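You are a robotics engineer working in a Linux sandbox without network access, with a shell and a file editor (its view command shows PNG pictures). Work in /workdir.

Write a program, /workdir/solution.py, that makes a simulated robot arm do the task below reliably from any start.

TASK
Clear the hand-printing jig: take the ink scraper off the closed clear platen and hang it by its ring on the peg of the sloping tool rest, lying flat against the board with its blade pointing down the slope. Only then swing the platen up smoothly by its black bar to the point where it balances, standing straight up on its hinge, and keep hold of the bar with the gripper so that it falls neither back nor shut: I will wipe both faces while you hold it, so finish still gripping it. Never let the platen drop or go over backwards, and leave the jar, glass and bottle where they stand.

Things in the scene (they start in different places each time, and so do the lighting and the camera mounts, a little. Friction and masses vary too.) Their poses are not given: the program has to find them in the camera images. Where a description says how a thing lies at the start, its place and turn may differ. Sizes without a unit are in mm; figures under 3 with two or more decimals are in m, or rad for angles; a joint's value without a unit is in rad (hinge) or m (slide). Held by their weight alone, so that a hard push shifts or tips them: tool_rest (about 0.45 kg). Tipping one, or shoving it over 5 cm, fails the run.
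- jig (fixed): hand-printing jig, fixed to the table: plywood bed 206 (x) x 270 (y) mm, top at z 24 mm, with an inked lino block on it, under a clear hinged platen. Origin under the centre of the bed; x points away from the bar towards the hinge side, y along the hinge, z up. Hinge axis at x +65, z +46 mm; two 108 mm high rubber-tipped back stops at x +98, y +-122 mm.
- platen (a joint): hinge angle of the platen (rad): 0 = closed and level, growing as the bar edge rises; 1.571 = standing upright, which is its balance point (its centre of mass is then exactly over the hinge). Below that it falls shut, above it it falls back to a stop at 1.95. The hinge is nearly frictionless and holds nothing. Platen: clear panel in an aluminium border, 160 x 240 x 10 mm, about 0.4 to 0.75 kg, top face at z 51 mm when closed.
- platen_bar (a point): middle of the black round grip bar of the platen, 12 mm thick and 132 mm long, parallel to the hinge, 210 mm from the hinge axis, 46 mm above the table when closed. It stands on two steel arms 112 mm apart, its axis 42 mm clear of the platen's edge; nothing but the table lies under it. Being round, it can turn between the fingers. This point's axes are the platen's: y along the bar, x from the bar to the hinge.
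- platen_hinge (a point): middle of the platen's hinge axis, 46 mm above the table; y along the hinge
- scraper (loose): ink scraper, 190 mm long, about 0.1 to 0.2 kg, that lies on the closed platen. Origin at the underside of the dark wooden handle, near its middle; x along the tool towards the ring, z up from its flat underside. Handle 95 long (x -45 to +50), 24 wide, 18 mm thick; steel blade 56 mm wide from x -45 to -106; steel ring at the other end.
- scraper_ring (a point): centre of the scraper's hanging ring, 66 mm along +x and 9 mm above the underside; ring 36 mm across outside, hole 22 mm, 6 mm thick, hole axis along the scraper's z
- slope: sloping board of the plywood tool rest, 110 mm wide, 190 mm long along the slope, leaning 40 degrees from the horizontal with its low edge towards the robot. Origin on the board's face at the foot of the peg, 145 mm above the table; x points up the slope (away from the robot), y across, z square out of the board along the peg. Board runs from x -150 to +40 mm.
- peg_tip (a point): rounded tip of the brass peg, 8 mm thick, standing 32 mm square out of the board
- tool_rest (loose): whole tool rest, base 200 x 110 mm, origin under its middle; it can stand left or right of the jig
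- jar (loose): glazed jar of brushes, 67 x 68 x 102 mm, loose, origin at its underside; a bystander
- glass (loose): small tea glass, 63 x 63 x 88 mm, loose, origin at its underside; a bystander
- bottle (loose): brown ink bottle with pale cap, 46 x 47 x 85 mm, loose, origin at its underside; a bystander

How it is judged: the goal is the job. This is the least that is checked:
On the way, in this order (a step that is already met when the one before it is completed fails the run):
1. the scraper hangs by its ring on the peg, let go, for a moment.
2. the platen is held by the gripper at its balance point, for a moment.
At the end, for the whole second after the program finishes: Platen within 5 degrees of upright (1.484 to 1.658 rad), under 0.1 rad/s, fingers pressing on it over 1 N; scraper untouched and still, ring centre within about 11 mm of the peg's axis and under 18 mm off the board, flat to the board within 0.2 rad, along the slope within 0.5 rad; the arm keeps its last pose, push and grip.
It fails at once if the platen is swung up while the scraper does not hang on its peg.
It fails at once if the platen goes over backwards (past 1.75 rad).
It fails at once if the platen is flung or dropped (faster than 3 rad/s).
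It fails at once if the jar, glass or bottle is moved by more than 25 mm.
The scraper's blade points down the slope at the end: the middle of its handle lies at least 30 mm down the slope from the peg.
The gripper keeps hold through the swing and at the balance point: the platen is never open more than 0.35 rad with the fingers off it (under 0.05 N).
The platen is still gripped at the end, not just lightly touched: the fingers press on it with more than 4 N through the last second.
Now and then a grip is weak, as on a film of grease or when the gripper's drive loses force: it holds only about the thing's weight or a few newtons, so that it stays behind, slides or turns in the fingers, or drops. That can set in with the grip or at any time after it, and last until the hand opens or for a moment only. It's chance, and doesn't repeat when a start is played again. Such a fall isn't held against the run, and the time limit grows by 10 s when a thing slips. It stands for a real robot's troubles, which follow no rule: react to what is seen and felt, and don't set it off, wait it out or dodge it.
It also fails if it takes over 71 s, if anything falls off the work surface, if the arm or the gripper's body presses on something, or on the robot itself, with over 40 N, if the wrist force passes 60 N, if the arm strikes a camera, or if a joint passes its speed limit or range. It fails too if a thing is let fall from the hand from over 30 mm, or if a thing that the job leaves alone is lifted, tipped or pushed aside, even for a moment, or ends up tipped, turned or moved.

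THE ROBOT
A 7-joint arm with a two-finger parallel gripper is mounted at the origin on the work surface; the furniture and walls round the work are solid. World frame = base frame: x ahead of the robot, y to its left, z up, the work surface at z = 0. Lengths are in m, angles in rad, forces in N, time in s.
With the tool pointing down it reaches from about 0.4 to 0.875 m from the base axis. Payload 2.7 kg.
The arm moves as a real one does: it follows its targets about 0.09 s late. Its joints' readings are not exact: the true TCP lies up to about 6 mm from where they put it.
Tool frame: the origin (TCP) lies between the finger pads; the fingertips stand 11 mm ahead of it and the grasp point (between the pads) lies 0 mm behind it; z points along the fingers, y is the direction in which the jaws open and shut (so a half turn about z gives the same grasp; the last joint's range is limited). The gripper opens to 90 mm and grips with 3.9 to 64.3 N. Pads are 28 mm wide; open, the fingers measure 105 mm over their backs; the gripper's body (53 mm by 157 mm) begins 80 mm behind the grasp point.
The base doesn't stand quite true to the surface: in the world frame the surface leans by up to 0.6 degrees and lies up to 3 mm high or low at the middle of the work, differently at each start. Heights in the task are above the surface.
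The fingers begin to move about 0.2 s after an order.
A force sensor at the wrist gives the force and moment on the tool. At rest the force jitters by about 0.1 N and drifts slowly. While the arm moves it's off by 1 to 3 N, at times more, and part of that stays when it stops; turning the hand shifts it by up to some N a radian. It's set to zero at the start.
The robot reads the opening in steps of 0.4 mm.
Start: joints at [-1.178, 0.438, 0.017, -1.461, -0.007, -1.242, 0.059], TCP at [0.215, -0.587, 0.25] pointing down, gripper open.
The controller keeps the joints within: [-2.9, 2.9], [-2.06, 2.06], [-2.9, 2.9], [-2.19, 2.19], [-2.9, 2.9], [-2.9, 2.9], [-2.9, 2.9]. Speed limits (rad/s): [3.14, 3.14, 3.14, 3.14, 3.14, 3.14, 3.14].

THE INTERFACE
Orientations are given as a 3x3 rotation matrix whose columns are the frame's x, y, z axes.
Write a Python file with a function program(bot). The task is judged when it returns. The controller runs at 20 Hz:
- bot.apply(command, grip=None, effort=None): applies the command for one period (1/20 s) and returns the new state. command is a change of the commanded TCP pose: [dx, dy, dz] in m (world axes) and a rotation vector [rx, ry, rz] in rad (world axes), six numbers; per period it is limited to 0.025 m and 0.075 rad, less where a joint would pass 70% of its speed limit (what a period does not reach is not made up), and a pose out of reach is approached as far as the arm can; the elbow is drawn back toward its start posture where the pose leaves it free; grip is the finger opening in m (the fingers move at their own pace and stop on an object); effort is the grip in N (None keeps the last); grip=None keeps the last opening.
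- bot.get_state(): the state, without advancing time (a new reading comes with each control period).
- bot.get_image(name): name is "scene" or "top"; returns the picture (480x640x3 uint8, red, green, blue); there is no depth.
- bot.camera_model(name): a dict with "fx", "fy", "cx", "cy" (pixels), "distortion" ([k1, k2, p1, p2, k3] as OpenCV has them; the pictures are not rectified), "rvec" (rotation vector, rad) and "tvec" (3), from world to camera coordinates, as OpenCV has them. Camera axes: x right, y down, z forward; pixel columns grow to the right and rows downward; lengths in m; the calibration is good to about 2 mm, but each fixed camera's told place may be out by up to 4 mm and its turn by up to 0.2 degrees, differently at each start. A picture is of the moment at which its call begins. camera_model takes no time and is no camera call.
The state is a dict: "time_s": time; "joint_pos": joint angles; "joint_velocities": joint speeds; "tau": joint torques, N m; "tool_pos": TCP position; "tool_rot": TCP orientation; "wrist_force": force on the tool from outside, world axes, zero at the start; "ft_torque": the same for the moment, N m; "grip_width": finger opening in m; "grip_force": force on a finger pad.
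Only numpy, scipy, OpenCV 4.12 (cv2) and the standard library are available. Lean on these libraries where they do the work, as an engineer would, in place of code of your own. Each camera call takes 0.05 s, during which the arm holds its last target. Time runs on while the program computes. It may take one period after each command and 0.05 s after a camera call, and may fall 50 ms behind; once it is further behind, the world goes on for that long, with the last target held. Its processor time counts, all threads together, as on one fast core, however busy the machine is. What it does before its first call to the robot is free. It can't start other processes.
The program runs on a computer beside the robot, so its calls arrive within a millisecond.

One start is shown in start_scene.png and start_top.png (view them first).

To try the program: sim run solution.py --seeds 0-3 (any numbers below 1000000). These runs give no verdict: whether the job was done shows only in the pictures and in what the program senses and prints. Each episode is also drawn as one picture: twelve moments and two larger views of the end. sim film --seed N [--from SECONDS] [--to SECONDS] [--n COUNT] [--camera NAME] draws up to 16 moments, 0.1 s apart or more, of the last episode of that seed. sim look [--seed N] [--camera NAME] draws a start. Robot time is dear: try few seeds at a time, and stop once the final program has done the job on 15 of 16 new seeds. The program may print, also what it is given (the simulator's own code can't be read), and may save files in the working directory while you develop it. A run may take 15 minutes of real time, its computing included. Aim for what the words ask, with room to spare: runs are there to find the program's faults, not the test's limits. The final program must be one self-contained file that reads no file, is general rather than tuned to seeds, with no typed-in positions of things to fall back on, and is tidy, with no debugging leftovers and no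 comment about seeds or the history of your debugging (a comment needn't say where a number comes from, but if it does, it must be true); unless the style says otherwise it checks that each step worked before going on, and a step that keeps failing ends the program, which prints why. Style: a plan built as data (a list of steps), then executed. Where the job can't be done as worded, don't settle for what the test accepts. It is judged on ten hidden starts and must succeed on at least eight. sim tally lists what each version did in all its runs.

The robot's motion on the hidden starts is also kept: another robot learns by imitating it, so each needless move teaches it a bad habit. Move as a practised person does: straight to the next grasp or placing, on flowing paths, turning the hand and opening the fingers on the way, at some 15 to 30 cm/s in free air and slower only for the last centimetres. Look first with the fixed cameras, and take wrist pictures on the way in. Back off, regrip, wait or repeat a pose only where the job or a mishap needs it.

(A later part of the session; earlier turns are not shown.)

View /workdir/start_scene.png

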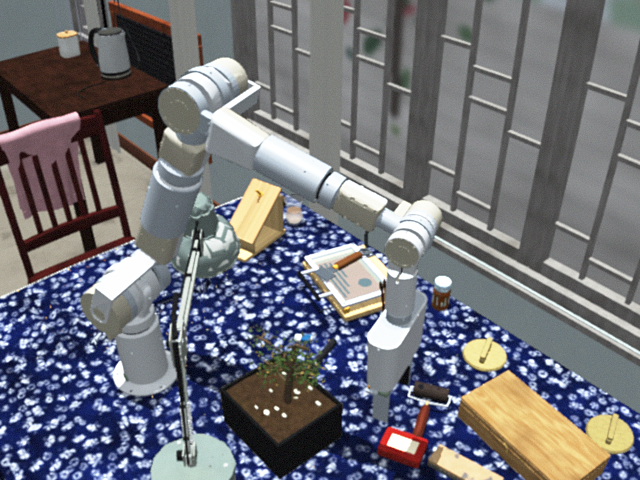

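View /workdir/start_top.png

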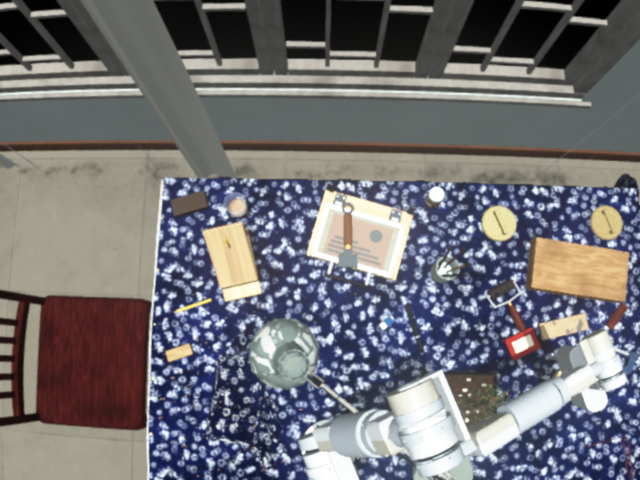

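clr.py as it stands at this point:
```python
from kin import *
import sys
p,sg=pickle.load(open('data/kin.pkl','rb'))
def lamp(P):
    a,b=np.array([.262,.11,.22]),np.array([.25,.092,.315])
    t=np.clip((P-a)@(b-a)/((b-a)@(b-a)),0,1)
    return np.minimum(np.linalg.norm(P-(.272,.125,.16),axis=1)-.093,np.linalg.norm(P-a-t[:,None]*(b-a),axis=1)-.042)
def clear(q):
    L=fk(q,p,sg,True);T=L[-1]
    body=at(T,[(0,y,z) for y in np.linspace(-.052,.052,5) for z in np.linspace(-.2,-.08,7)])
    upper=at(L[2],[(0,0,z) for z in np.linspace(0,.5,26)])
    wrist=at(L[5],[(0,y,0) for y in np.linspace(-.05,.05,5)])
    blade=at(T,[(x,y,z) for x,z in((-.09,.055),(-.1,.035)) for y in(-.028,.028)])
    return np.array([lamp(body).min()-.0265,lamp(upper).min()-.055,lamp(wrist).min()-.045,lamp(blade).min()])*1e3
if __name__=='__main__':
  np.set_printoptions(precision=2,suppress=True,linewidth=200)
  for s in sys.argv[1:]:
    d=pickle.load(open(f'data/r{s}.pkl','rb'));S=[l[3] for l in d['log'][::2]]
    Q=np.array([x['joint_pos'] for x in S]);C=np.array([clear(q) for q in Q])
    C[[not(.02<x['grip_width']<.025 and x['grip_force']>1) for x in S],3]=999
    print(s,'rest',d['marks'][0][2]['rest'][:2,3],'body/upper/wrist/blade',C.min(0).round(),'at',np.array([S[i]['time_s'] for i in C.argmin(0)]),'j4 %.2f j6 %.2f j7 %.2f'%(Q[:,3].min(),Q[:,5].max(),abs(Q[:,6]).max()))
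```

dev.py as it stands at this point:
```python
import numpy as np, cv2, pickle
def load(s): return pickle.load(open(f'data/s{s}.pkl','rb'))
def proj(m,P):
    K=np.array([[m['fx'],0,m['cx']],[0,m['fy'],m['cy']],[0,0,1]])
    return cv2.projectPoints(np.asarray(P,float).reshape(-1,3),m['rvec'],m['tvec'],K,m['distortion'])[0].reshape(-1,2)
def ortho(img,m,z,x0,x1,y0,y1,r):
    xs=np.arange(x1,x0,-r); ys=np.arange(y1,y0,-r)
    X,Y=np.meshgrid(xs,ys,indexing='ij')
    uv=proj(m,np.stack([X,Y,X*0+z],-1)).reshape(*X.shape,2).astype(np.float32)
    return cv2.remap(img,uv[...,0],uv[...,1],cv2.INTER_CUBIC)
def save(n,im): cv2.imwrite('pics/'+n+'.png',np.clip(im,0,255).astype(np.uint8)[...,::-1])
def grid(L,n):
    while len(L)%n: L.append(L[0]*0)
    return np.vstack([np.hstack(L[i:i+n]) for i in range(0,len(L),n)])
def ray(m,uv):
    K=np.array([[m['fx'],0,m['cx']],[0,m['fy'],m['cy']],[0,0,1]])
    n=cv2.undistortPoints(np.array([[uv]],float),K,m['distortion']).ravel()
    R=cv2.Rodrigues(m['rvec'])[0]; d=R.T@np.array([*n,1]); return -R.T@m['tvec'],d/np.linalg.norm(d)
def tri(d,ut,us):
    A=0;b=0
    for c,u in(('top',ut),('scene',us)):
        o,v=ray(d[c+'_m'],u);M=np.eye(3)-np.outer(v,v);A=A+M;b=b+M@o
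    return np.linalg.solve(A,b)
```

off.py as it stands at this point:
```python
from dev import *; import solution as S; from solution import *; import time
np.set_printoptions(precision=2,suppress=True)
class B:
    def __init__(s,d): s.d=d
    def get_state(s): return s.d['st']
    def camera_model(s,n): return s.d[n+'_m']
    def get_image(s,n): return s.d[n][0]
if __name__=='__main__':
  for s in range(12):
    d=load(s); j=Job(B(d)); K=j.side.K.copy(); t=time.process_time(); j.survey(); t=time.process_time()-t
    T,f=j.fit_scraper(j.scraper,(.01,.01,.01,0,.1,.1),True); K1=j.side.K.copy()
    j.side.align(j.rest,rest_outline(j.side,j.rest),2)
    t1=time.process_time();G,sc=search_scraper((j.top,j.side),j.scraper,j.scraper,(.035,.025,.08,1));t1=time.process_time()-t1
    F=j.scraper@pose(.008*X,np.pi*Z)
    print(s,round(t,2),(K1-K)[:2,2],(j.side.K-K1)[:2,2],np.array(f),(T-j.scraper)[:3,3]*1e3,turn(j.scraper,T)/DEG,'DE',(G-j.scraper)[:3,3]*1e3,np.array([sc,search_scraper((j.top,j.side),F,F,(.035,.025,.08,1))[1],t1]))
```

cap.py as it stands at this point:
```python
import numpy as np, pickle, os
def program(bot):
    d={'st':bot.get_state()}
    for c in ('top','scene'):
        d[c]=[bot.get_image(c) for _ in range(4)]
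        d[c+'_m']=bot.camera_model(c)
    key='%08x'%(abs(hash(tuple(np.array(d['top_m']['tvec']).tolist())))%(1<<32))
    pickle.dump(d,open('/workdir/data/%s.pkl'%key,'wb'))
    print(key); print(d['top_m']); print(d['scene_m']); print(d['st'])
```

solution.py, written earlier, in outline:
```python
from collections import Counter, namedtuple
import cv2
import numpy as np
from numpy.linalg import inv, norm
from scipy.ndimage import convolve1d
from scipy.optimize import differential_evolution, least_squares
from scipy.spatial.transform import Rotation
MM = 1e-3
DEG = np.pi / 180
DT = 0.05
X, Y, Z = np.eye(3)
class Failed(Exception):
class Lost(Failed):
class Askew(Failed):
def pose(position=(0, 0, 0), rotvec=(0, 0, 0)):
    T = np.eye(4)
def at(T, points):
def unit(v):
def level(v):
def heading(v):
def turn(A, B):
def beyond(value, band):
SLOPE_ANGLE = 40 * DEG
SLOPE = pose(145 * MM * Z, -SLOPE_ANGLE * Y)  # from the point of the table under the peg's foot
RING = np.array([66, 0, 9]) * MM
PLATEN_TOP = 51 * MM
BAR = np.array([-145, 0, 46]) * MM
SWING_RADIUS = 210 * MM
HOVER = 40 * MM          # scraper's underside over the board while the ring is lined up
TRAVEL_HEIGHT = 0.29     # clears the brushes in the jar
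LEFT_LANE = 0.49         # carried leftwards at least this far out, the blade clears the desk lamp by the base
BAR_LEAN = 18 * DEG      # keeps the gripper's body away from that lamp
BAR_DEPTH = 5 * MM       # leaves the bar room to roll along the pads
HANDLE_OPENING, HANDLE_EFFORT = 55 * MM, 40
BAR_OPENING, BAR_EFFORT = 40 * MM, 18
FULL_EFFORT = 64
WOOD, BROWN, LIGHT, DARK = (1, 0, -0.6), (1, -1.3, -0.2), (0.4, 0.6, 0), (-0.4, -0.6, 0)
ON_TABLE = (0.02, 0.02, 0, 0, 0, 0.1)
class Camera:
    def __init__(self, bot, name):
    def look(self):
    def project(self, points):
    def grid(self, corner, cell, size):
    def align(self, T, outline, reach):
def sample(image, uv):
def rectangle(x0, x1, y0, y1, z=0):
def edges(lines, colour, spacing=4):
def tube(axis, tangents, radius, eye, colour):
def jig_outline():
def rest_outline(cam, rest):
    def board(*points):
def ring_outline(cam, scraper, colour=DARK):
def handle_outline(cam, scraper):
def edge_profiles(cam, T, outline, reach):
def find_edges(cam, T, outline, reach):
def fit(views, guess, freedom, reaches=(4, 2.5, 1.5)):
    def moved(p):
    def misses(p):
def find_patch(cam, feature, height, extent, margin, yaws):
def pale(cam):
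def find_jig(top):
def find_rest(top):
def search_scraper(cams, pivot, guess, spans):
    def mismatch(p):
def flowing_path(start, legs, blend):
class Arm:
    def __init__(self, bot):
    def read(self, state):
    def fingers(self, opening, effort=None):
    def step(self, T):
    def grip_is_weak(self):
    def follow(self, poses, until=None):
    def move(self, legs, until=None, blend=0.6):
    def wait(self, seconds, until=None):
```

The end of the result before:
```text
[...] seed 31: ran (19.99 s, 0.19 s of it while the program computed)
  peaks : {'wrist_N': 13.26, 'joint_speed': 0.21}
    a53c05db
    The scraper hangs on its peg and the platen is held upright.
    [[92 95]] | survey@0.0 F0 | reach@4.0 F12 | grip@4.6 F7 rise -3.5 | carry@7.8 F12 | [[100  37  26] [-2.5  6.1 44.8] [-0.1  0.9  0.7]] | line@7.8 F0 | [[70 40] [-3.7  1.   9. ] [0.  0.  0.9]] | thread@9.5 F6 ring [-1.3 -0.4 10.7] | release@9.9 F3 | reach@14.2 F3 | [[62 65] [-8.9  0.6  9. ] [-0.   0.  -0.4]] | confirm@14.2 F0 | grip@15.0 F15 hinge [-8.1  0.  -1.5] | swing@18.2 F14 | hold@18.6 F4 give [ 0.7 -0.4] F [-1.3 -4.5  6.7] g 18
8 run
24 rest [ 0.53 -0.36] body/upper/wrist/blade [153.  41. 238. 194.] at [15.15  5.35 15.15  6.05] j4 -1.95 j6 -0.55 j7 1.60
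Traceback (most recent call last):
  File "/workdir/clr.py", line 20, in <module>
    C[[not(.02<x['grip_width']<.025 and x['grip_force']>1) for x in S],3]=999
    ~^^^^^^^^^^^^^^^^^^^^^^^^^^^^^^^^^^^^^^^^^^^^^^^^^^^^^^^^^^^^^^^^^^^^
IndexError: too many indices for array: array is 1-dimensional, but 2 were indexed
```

```bash
cd /workdir; python3 clr.py 26 27 28 29 30 31; cat > col.py <<'E'
from dev import *; from solution import *; import re
from off import B
np.set_printoptions(precision=2,suppress=True,linewidth=200)
F=re.findall(r'/workdir/\S+png',open('looks.log').read()); d=load(3); L=[]
for i,f in enumerate(F):
    d['top']=[cv2.imread(f)[...,::-1].copy()]; j=Job(B(d)); ok='ok'
    try: j.survey()
    except Failed as e: ok=str(e)
    c=j.top; col=lambda T,P:np.median(sample(c.image,c.project(at(T,P))[None])[0],0).round()
    print(i+12,ok,'handle',col(j.scraper,[(x,y,.009) for x in(-.02,0,.02) for y in(-.003,.003)]),'lino',col(j.jig,[(x,y,.04) for x in(-.01,.01) for y in(-.08,.08)]),np.array(j.fit_scraper(j.scraper,ON_TABLE)[1]),np.array(fit([(c,jig_outline())],j.jig,ON_TABLE)[1]+fit([(c,rest_outline(c,j.rest))],j.rest,ON_TABLE)[1]))
r=pickle.load(open('data/r25.pkl','rb'))
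save('a',np.hstack([cv2.resize(r['im'][k][2][160:320,240:400],None,fx=5,fy=5,interpolation=cv2.INTER_CUBIC) for k in(0,1)]))
E
python3 col.py
```

View /workdir/pics/a.png

```text
26 rest [0.52 0.23] body/upper/wrist/blade [ 32.  45. 132.  24.] at [8.37 5.17 9.57 7.47] j4 -2.15 j6 -0.58 j7 1.49
27 rest [0.57 0.24] body/upper/wrist/blade [ 79.  44. 162.  69.] at [7.97 5.27 7.97 6.77] j4 -2.06 j6 -0.55 j7 1.52
28 rest [0.57 0.37] body/upper/wrist/blade [ -7.  80. 159.  63.] at [15.85  4.55 14.95  6.25] j4 -1.98 j6 -0.45 j7 1.70
29 rest [0.5 0.3] body/upper/wrist/blade [ 45.  54. 149.  48.] at [12.69  4.54 11.09  7.54] j4 -2.14 j6 -0.55 j7 1.56
30 rest [ 0.52 -0.36] body/upper/wrist/blade [ 84.  44. 199. 135.] at [15.45  4.75 15.45  6.65] j4 -1.91 j6 -0.64 j7 1.48
31 rest [0.64 0.23] body/upper/wrist/blade [137.  48. 138. 109.] at [7.74 4.94 8.54 6.84] j4 -2.06 j6 -0.35 j7 1.45
12 ok handle [144.  94.  64.] lino [233. 205. 182.] [0.97 0.95] [0.69 0.88]
13 ok handle [181. 125.  93.] lino [209. 204. 194.] [1.   0.78] [0.57 0.98]
14 ok handle [141.  92.  60.] lino [214. 199. 191.] [0.97 1.  ] [0.51 0.61]
15 ok handle [159. 106.  80.] lino [225. 188. 167.] [0.95 0.95] [0.45 0.75]
16 ok handle [164. 102.  69.] lino [202. 177. 160.] [0.97 0.95] [0.89 0.96]
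Traceback (most recent call last):
  File "/workdir/col.py", line 10, in <module>
    print(i+12,ok,'handle',col(j.scraper,[(x,y,.009) for x in(-.02,0,.02) for y in(-.003,.003)]),'lino',col(j.jig,[(x,y,.04) for x in(-.01,.01) for y in(-.08,.08)]),np.array(j.fit_scraper(j.scraper,ON_TABLE)[1]),np.array(fit([(c,jig_outline())],j.jig,ON_TABLE)[1]+fit([(c,rest_outline(c,j.rest))],j.rest,ON_TABLE)[1]))
                               ^^^^^^^^^
AttributeError: 'Job' object has no attribute 'scraper'
```

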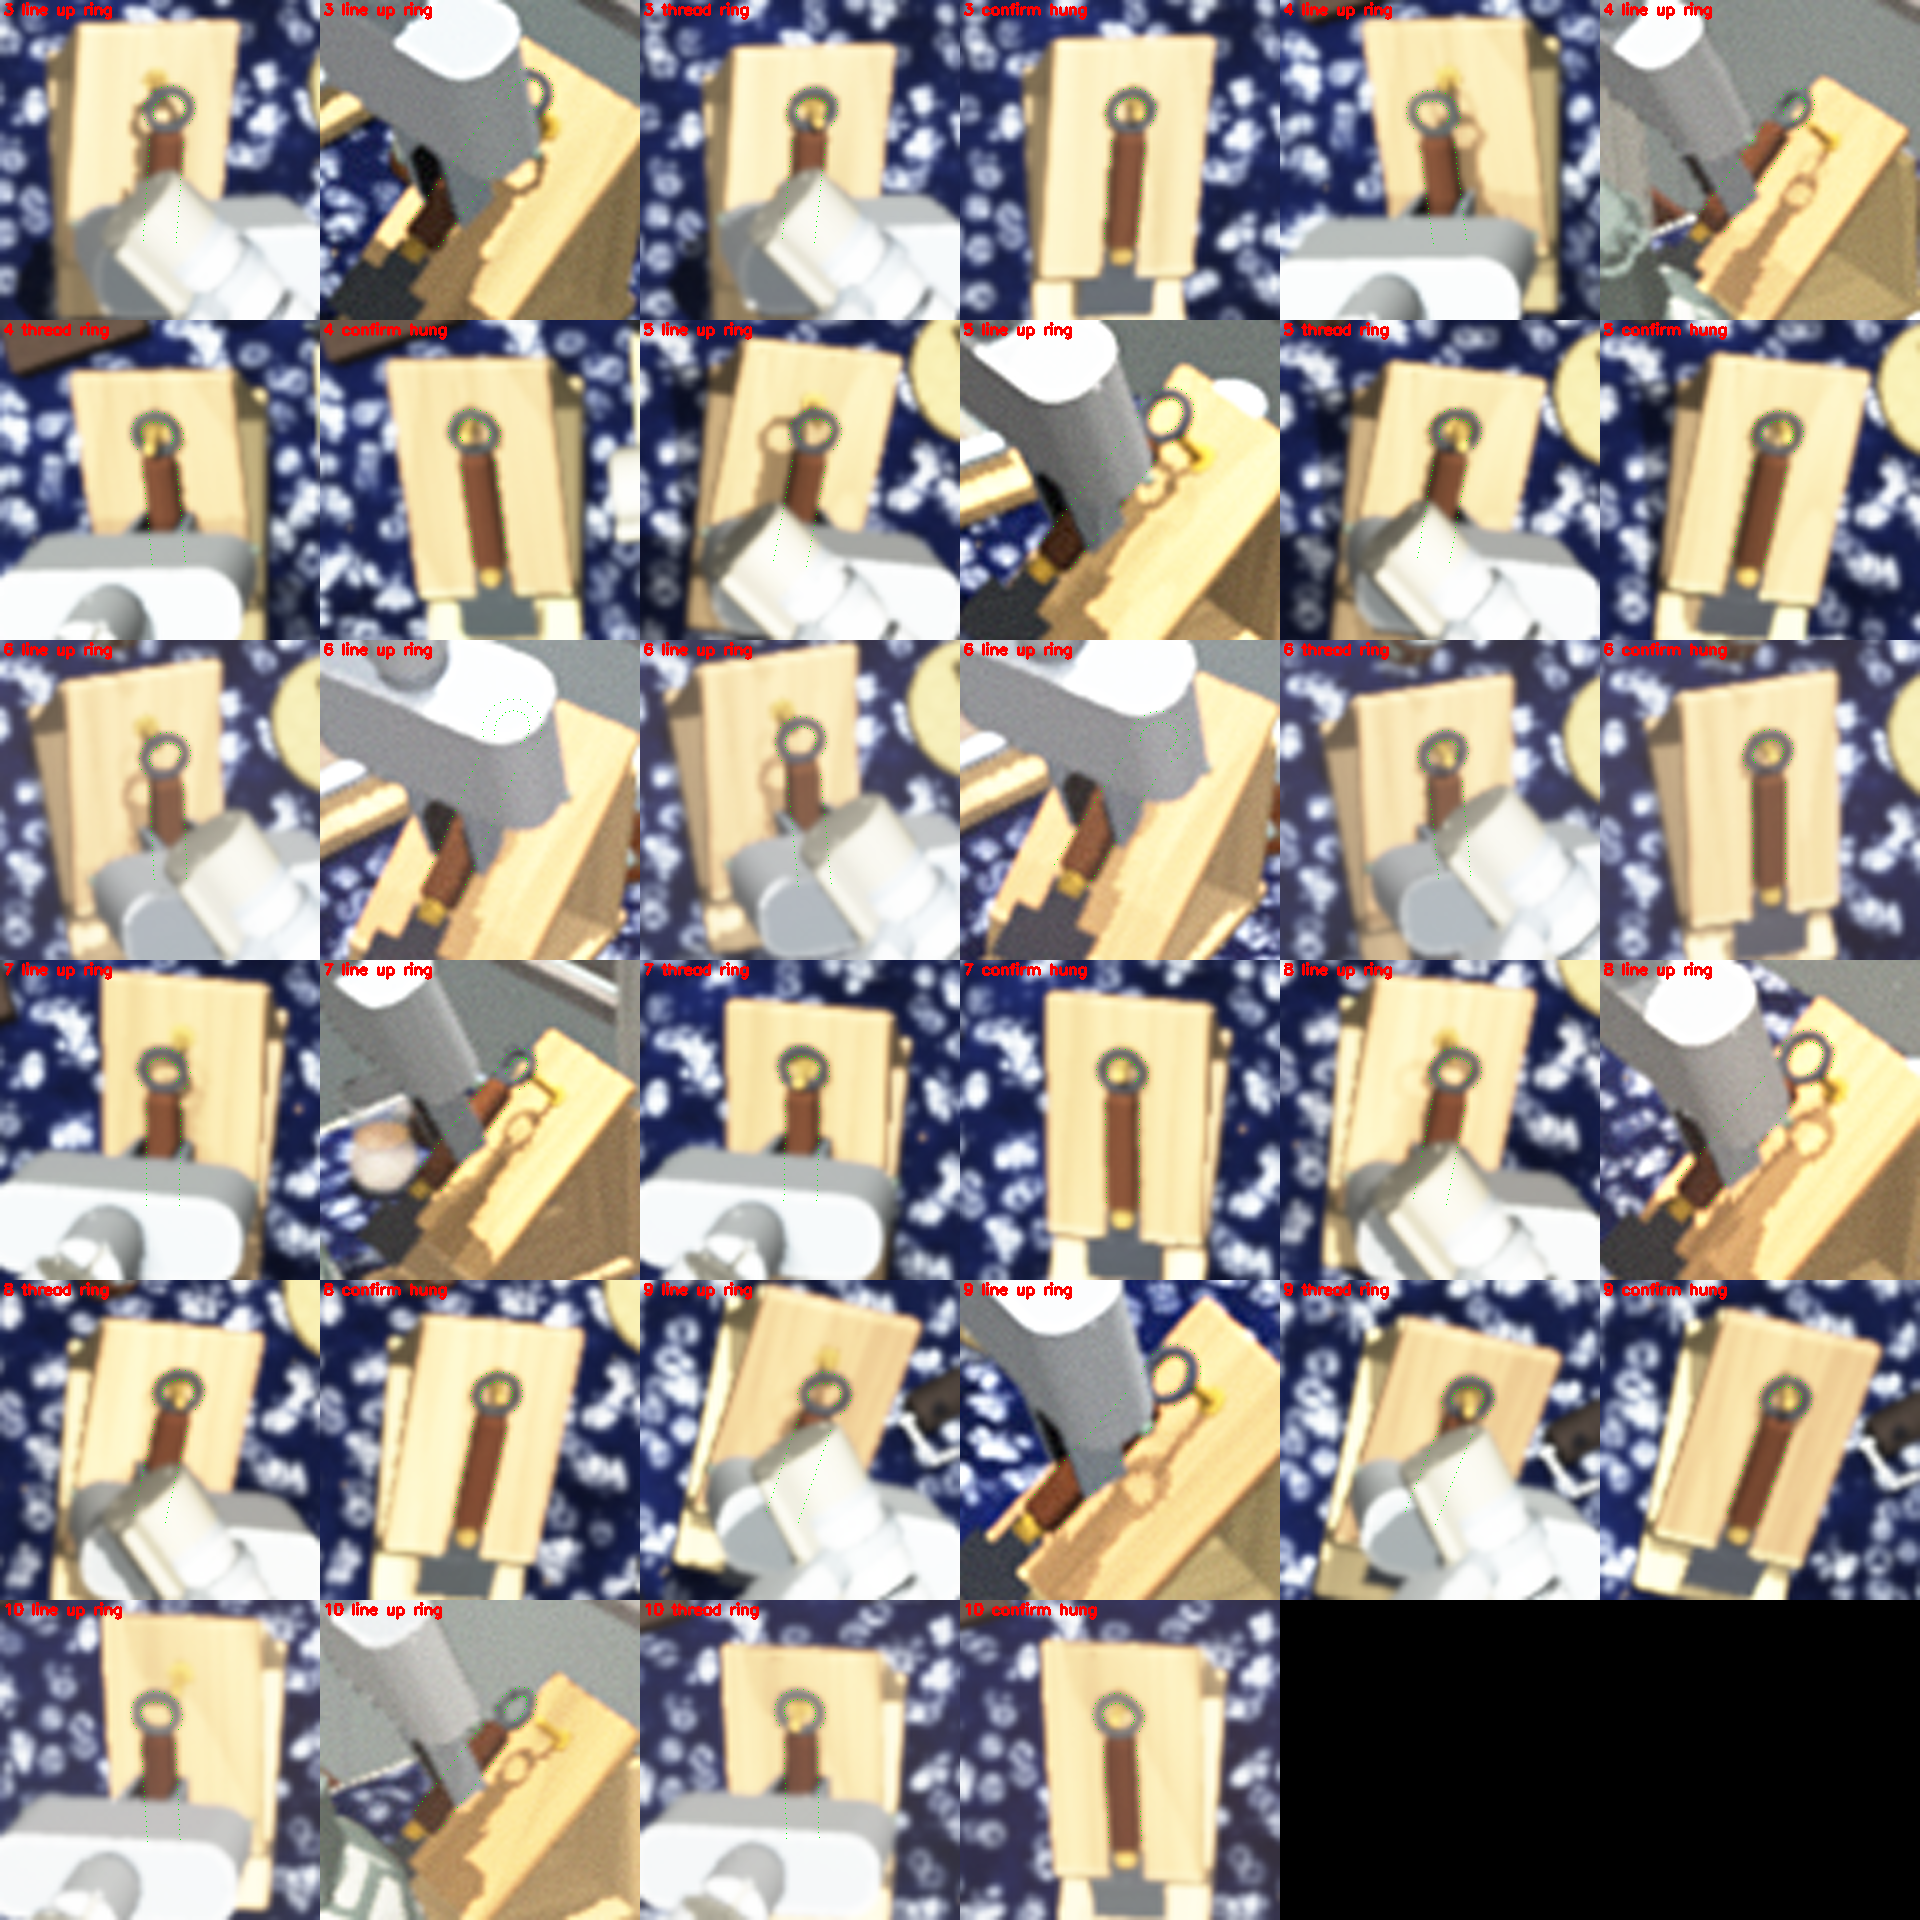

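```bash
cd /workdir; sed -i "s/^    c=j.top; col/    if not hasattr(j,'scraper'): print(i+12,ok); continue\n    c=j.top; col/" col.py; python3 col.py; sed 's#data/r{s}#data/s{s}#' ren.py > ren_s.py; for s in 14-15 17 19 44-45; do sim run cap.py --seeds $s > cap.log; python3 ren_s.py cap.log; done; ls data
```

View /workdir/pics/a.png

```text
12 ok handle [144.  94.  64.] lino [233. 205. 182.] [0.97 0.95] [0.69 0.88]
13 ok handle [181. 125.  93.] lino [209. 204. 194.] [1.   0.78] [0.57 0.98]
14 ok handle [141.  92.  60.] lino [214. 199. 191.] [0.97 1.  ] [0.51 0.61]
15 ok handle [159. 106.  80.] lino [225. 188. 167.] [0.95 0.95] [0.45 0.75]
16 ok handle [164. 102.  69.] lino [202. 177. 160.] [0.97 0.95] [0.89 0.96]
17 the jig is not to be seen
18 ok handle [142.  91.  62.] lino [212. 198. 191.] [0.95 0.95] [0.89 0.9 ]
19 ok handle [142.  91.  68.] lino [228. 213. 195.] [0.95 0.95] [0.85 0.95]
20 ok handle [122.  82.  56.] lino [210. 197. 187.] [0.9 1. ] [0.48 1.  ]
21 the scraper is not to be seen on the platen handle [158. 114.  89.] lino [228. 206. 188.] [0.1 0. ] [0.84 0.98]
22 ok handle [156.  95.  63.] lino [202. 173. 158.] [0.97 0.95] [0.88 0.81]
23 ok handle [143.  90.  61.] lino [210. 194. 185.] [1. 1.] [0.79 0.94]
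24 ok handle [154.  92.  63.] lino [185. 156. 141.] [1. 1.] [0.64 0.98]
25 the scraper is not to be seen on the platen handle [143. 110.  88.] lino [204. 198. 192.] [0.57 0.  ] [0.76 0.99]
26 ok handle [129.  91.  69.] lino [226. 206. 187.] [1.   0.95] [0.84 0.93]
27 ok handle [154.  95.  63.] lino [207. 194. 176.] [1.   0.95] [0.89 0.96]
28 ok handle [143.  91.  62.] lino [221. 195. 175.] [1. 1.] [0.55 0.75]
29 ok handle [130.  81.  55.] lino [229. 212. 201.] [0.88 0.97] [0.55 0.8 ]
30 ok handle [163. 105.  80.] lino [212. 200. 193.] [0.97 0.95] [0.76 0.97]
31 ok handle [145.  91.  61.] lino [205. 183. 170.] [0.93 0.95] [0.85 0.93]
32 ok handle [145.  93.  61.] lino [211. 180. 160.] [0.88 0.95] [0.86 0.96]
33 ok handle [138.  90.  62.] lino [212. 187. 168.] [1.   0.97] [0.79 0.79]
34 ok handle [149. 104.  79.] lino [214. 188. 170.] [1.   0.93] [0.59 0.99]
35 the scraper is not to be seen on the platen handle [95. 97. 95.] lino [217. 206. 192.] [0.25 0.  ] [0.74 0.99]
36 ok handle [176. 115.  83.] lino [216. 188. 169.] [1.   0.95] [0.88 0.81]
37 ok handle [159. 102.  66.] lino [236. 205. 179.] [1. 1.] [0.71 0.98]
38 ok handle [167. 115.  82.] lino [223. 193. 174.] [1.   0.95] [0.43 0.62]
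39 ok handle [146.  87.  60.] lino [235. 201. 182.] [1. 1.] [0.67 0.96]
40 ok handle [149. 104.  78.] lino [206. 192. 178.] [0.93 0.95] [0.72 0.72]
41 the scraper is not to be seen on the platen handle [120. 122. 122.] lino [226. 214. 206.] [0.33 0.  ] [0.87 0.81]
42 the scraper is not to be seen on the platen handle [149. 105.  81.] lino [209. 183. 169.] [0.07 0.35] [0.85 0.83]
43 ok handle [164.  99.  64.] lino [218. 187. 172.] [0.93 1.  ] [0.87 0.99]
44 ok handle [145.  91.  63.] lino [227. 208. 197.] [1. 1.] [0.42 0.9 ]
45 ok handle [157.  99.  67.] lino [218. 203. 192.] [0.97 1.  ] [0.52 0.83]
46 ok handle [146.  94.  62.] lino [209. 179. 162.] [0.75 1.  ] [0.63 0.87]
47 ok handle [144.  93.  62.] lino [219. 194. 173.] [1. 1.] [0.48 0.79]
48 ok handle [147.  88.  59.] lino [231. 204. 186.] [1.   0.95] [0.67 0.97]
49 ok handle [152. 106.  82.] lino [206. 196. 181.] [0.9 0.9] [0.87 0.96]
50 ok handle [145.  89.  62.] lino [217. 200. 189.] [0.93 0.95] [0.88 0.99]
51 ok handle [149.  91.  59.] lino [219. 185. 166.] [1. 1.] [0.51 0.71]
kin.pkl
r0.pkl
r1.pkl
r10.pkl
r2.pkl
r22.pkl
r24.pkl
r25.pkl
r26.pkl
r27.pkl
r28.pkl
r29.pkl
r3.pkl
r30.pkl
r31.pkl
r4.pkl
r5.pkl
r6.pkl
r7.pkl
r8.pkl
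r9.pkl
s0.pkl
s1.pkl
s10.pkl
s11.pkl
s14.pkl
s15.pkl
s17.pkl
s19.pkl
s2.pkl
s3.pkl
s4.pkl
s44.pkl
s45.pkl
s5.pkl
s6.pkl
s7.pkl
s8.pkl
s9.pkl
```

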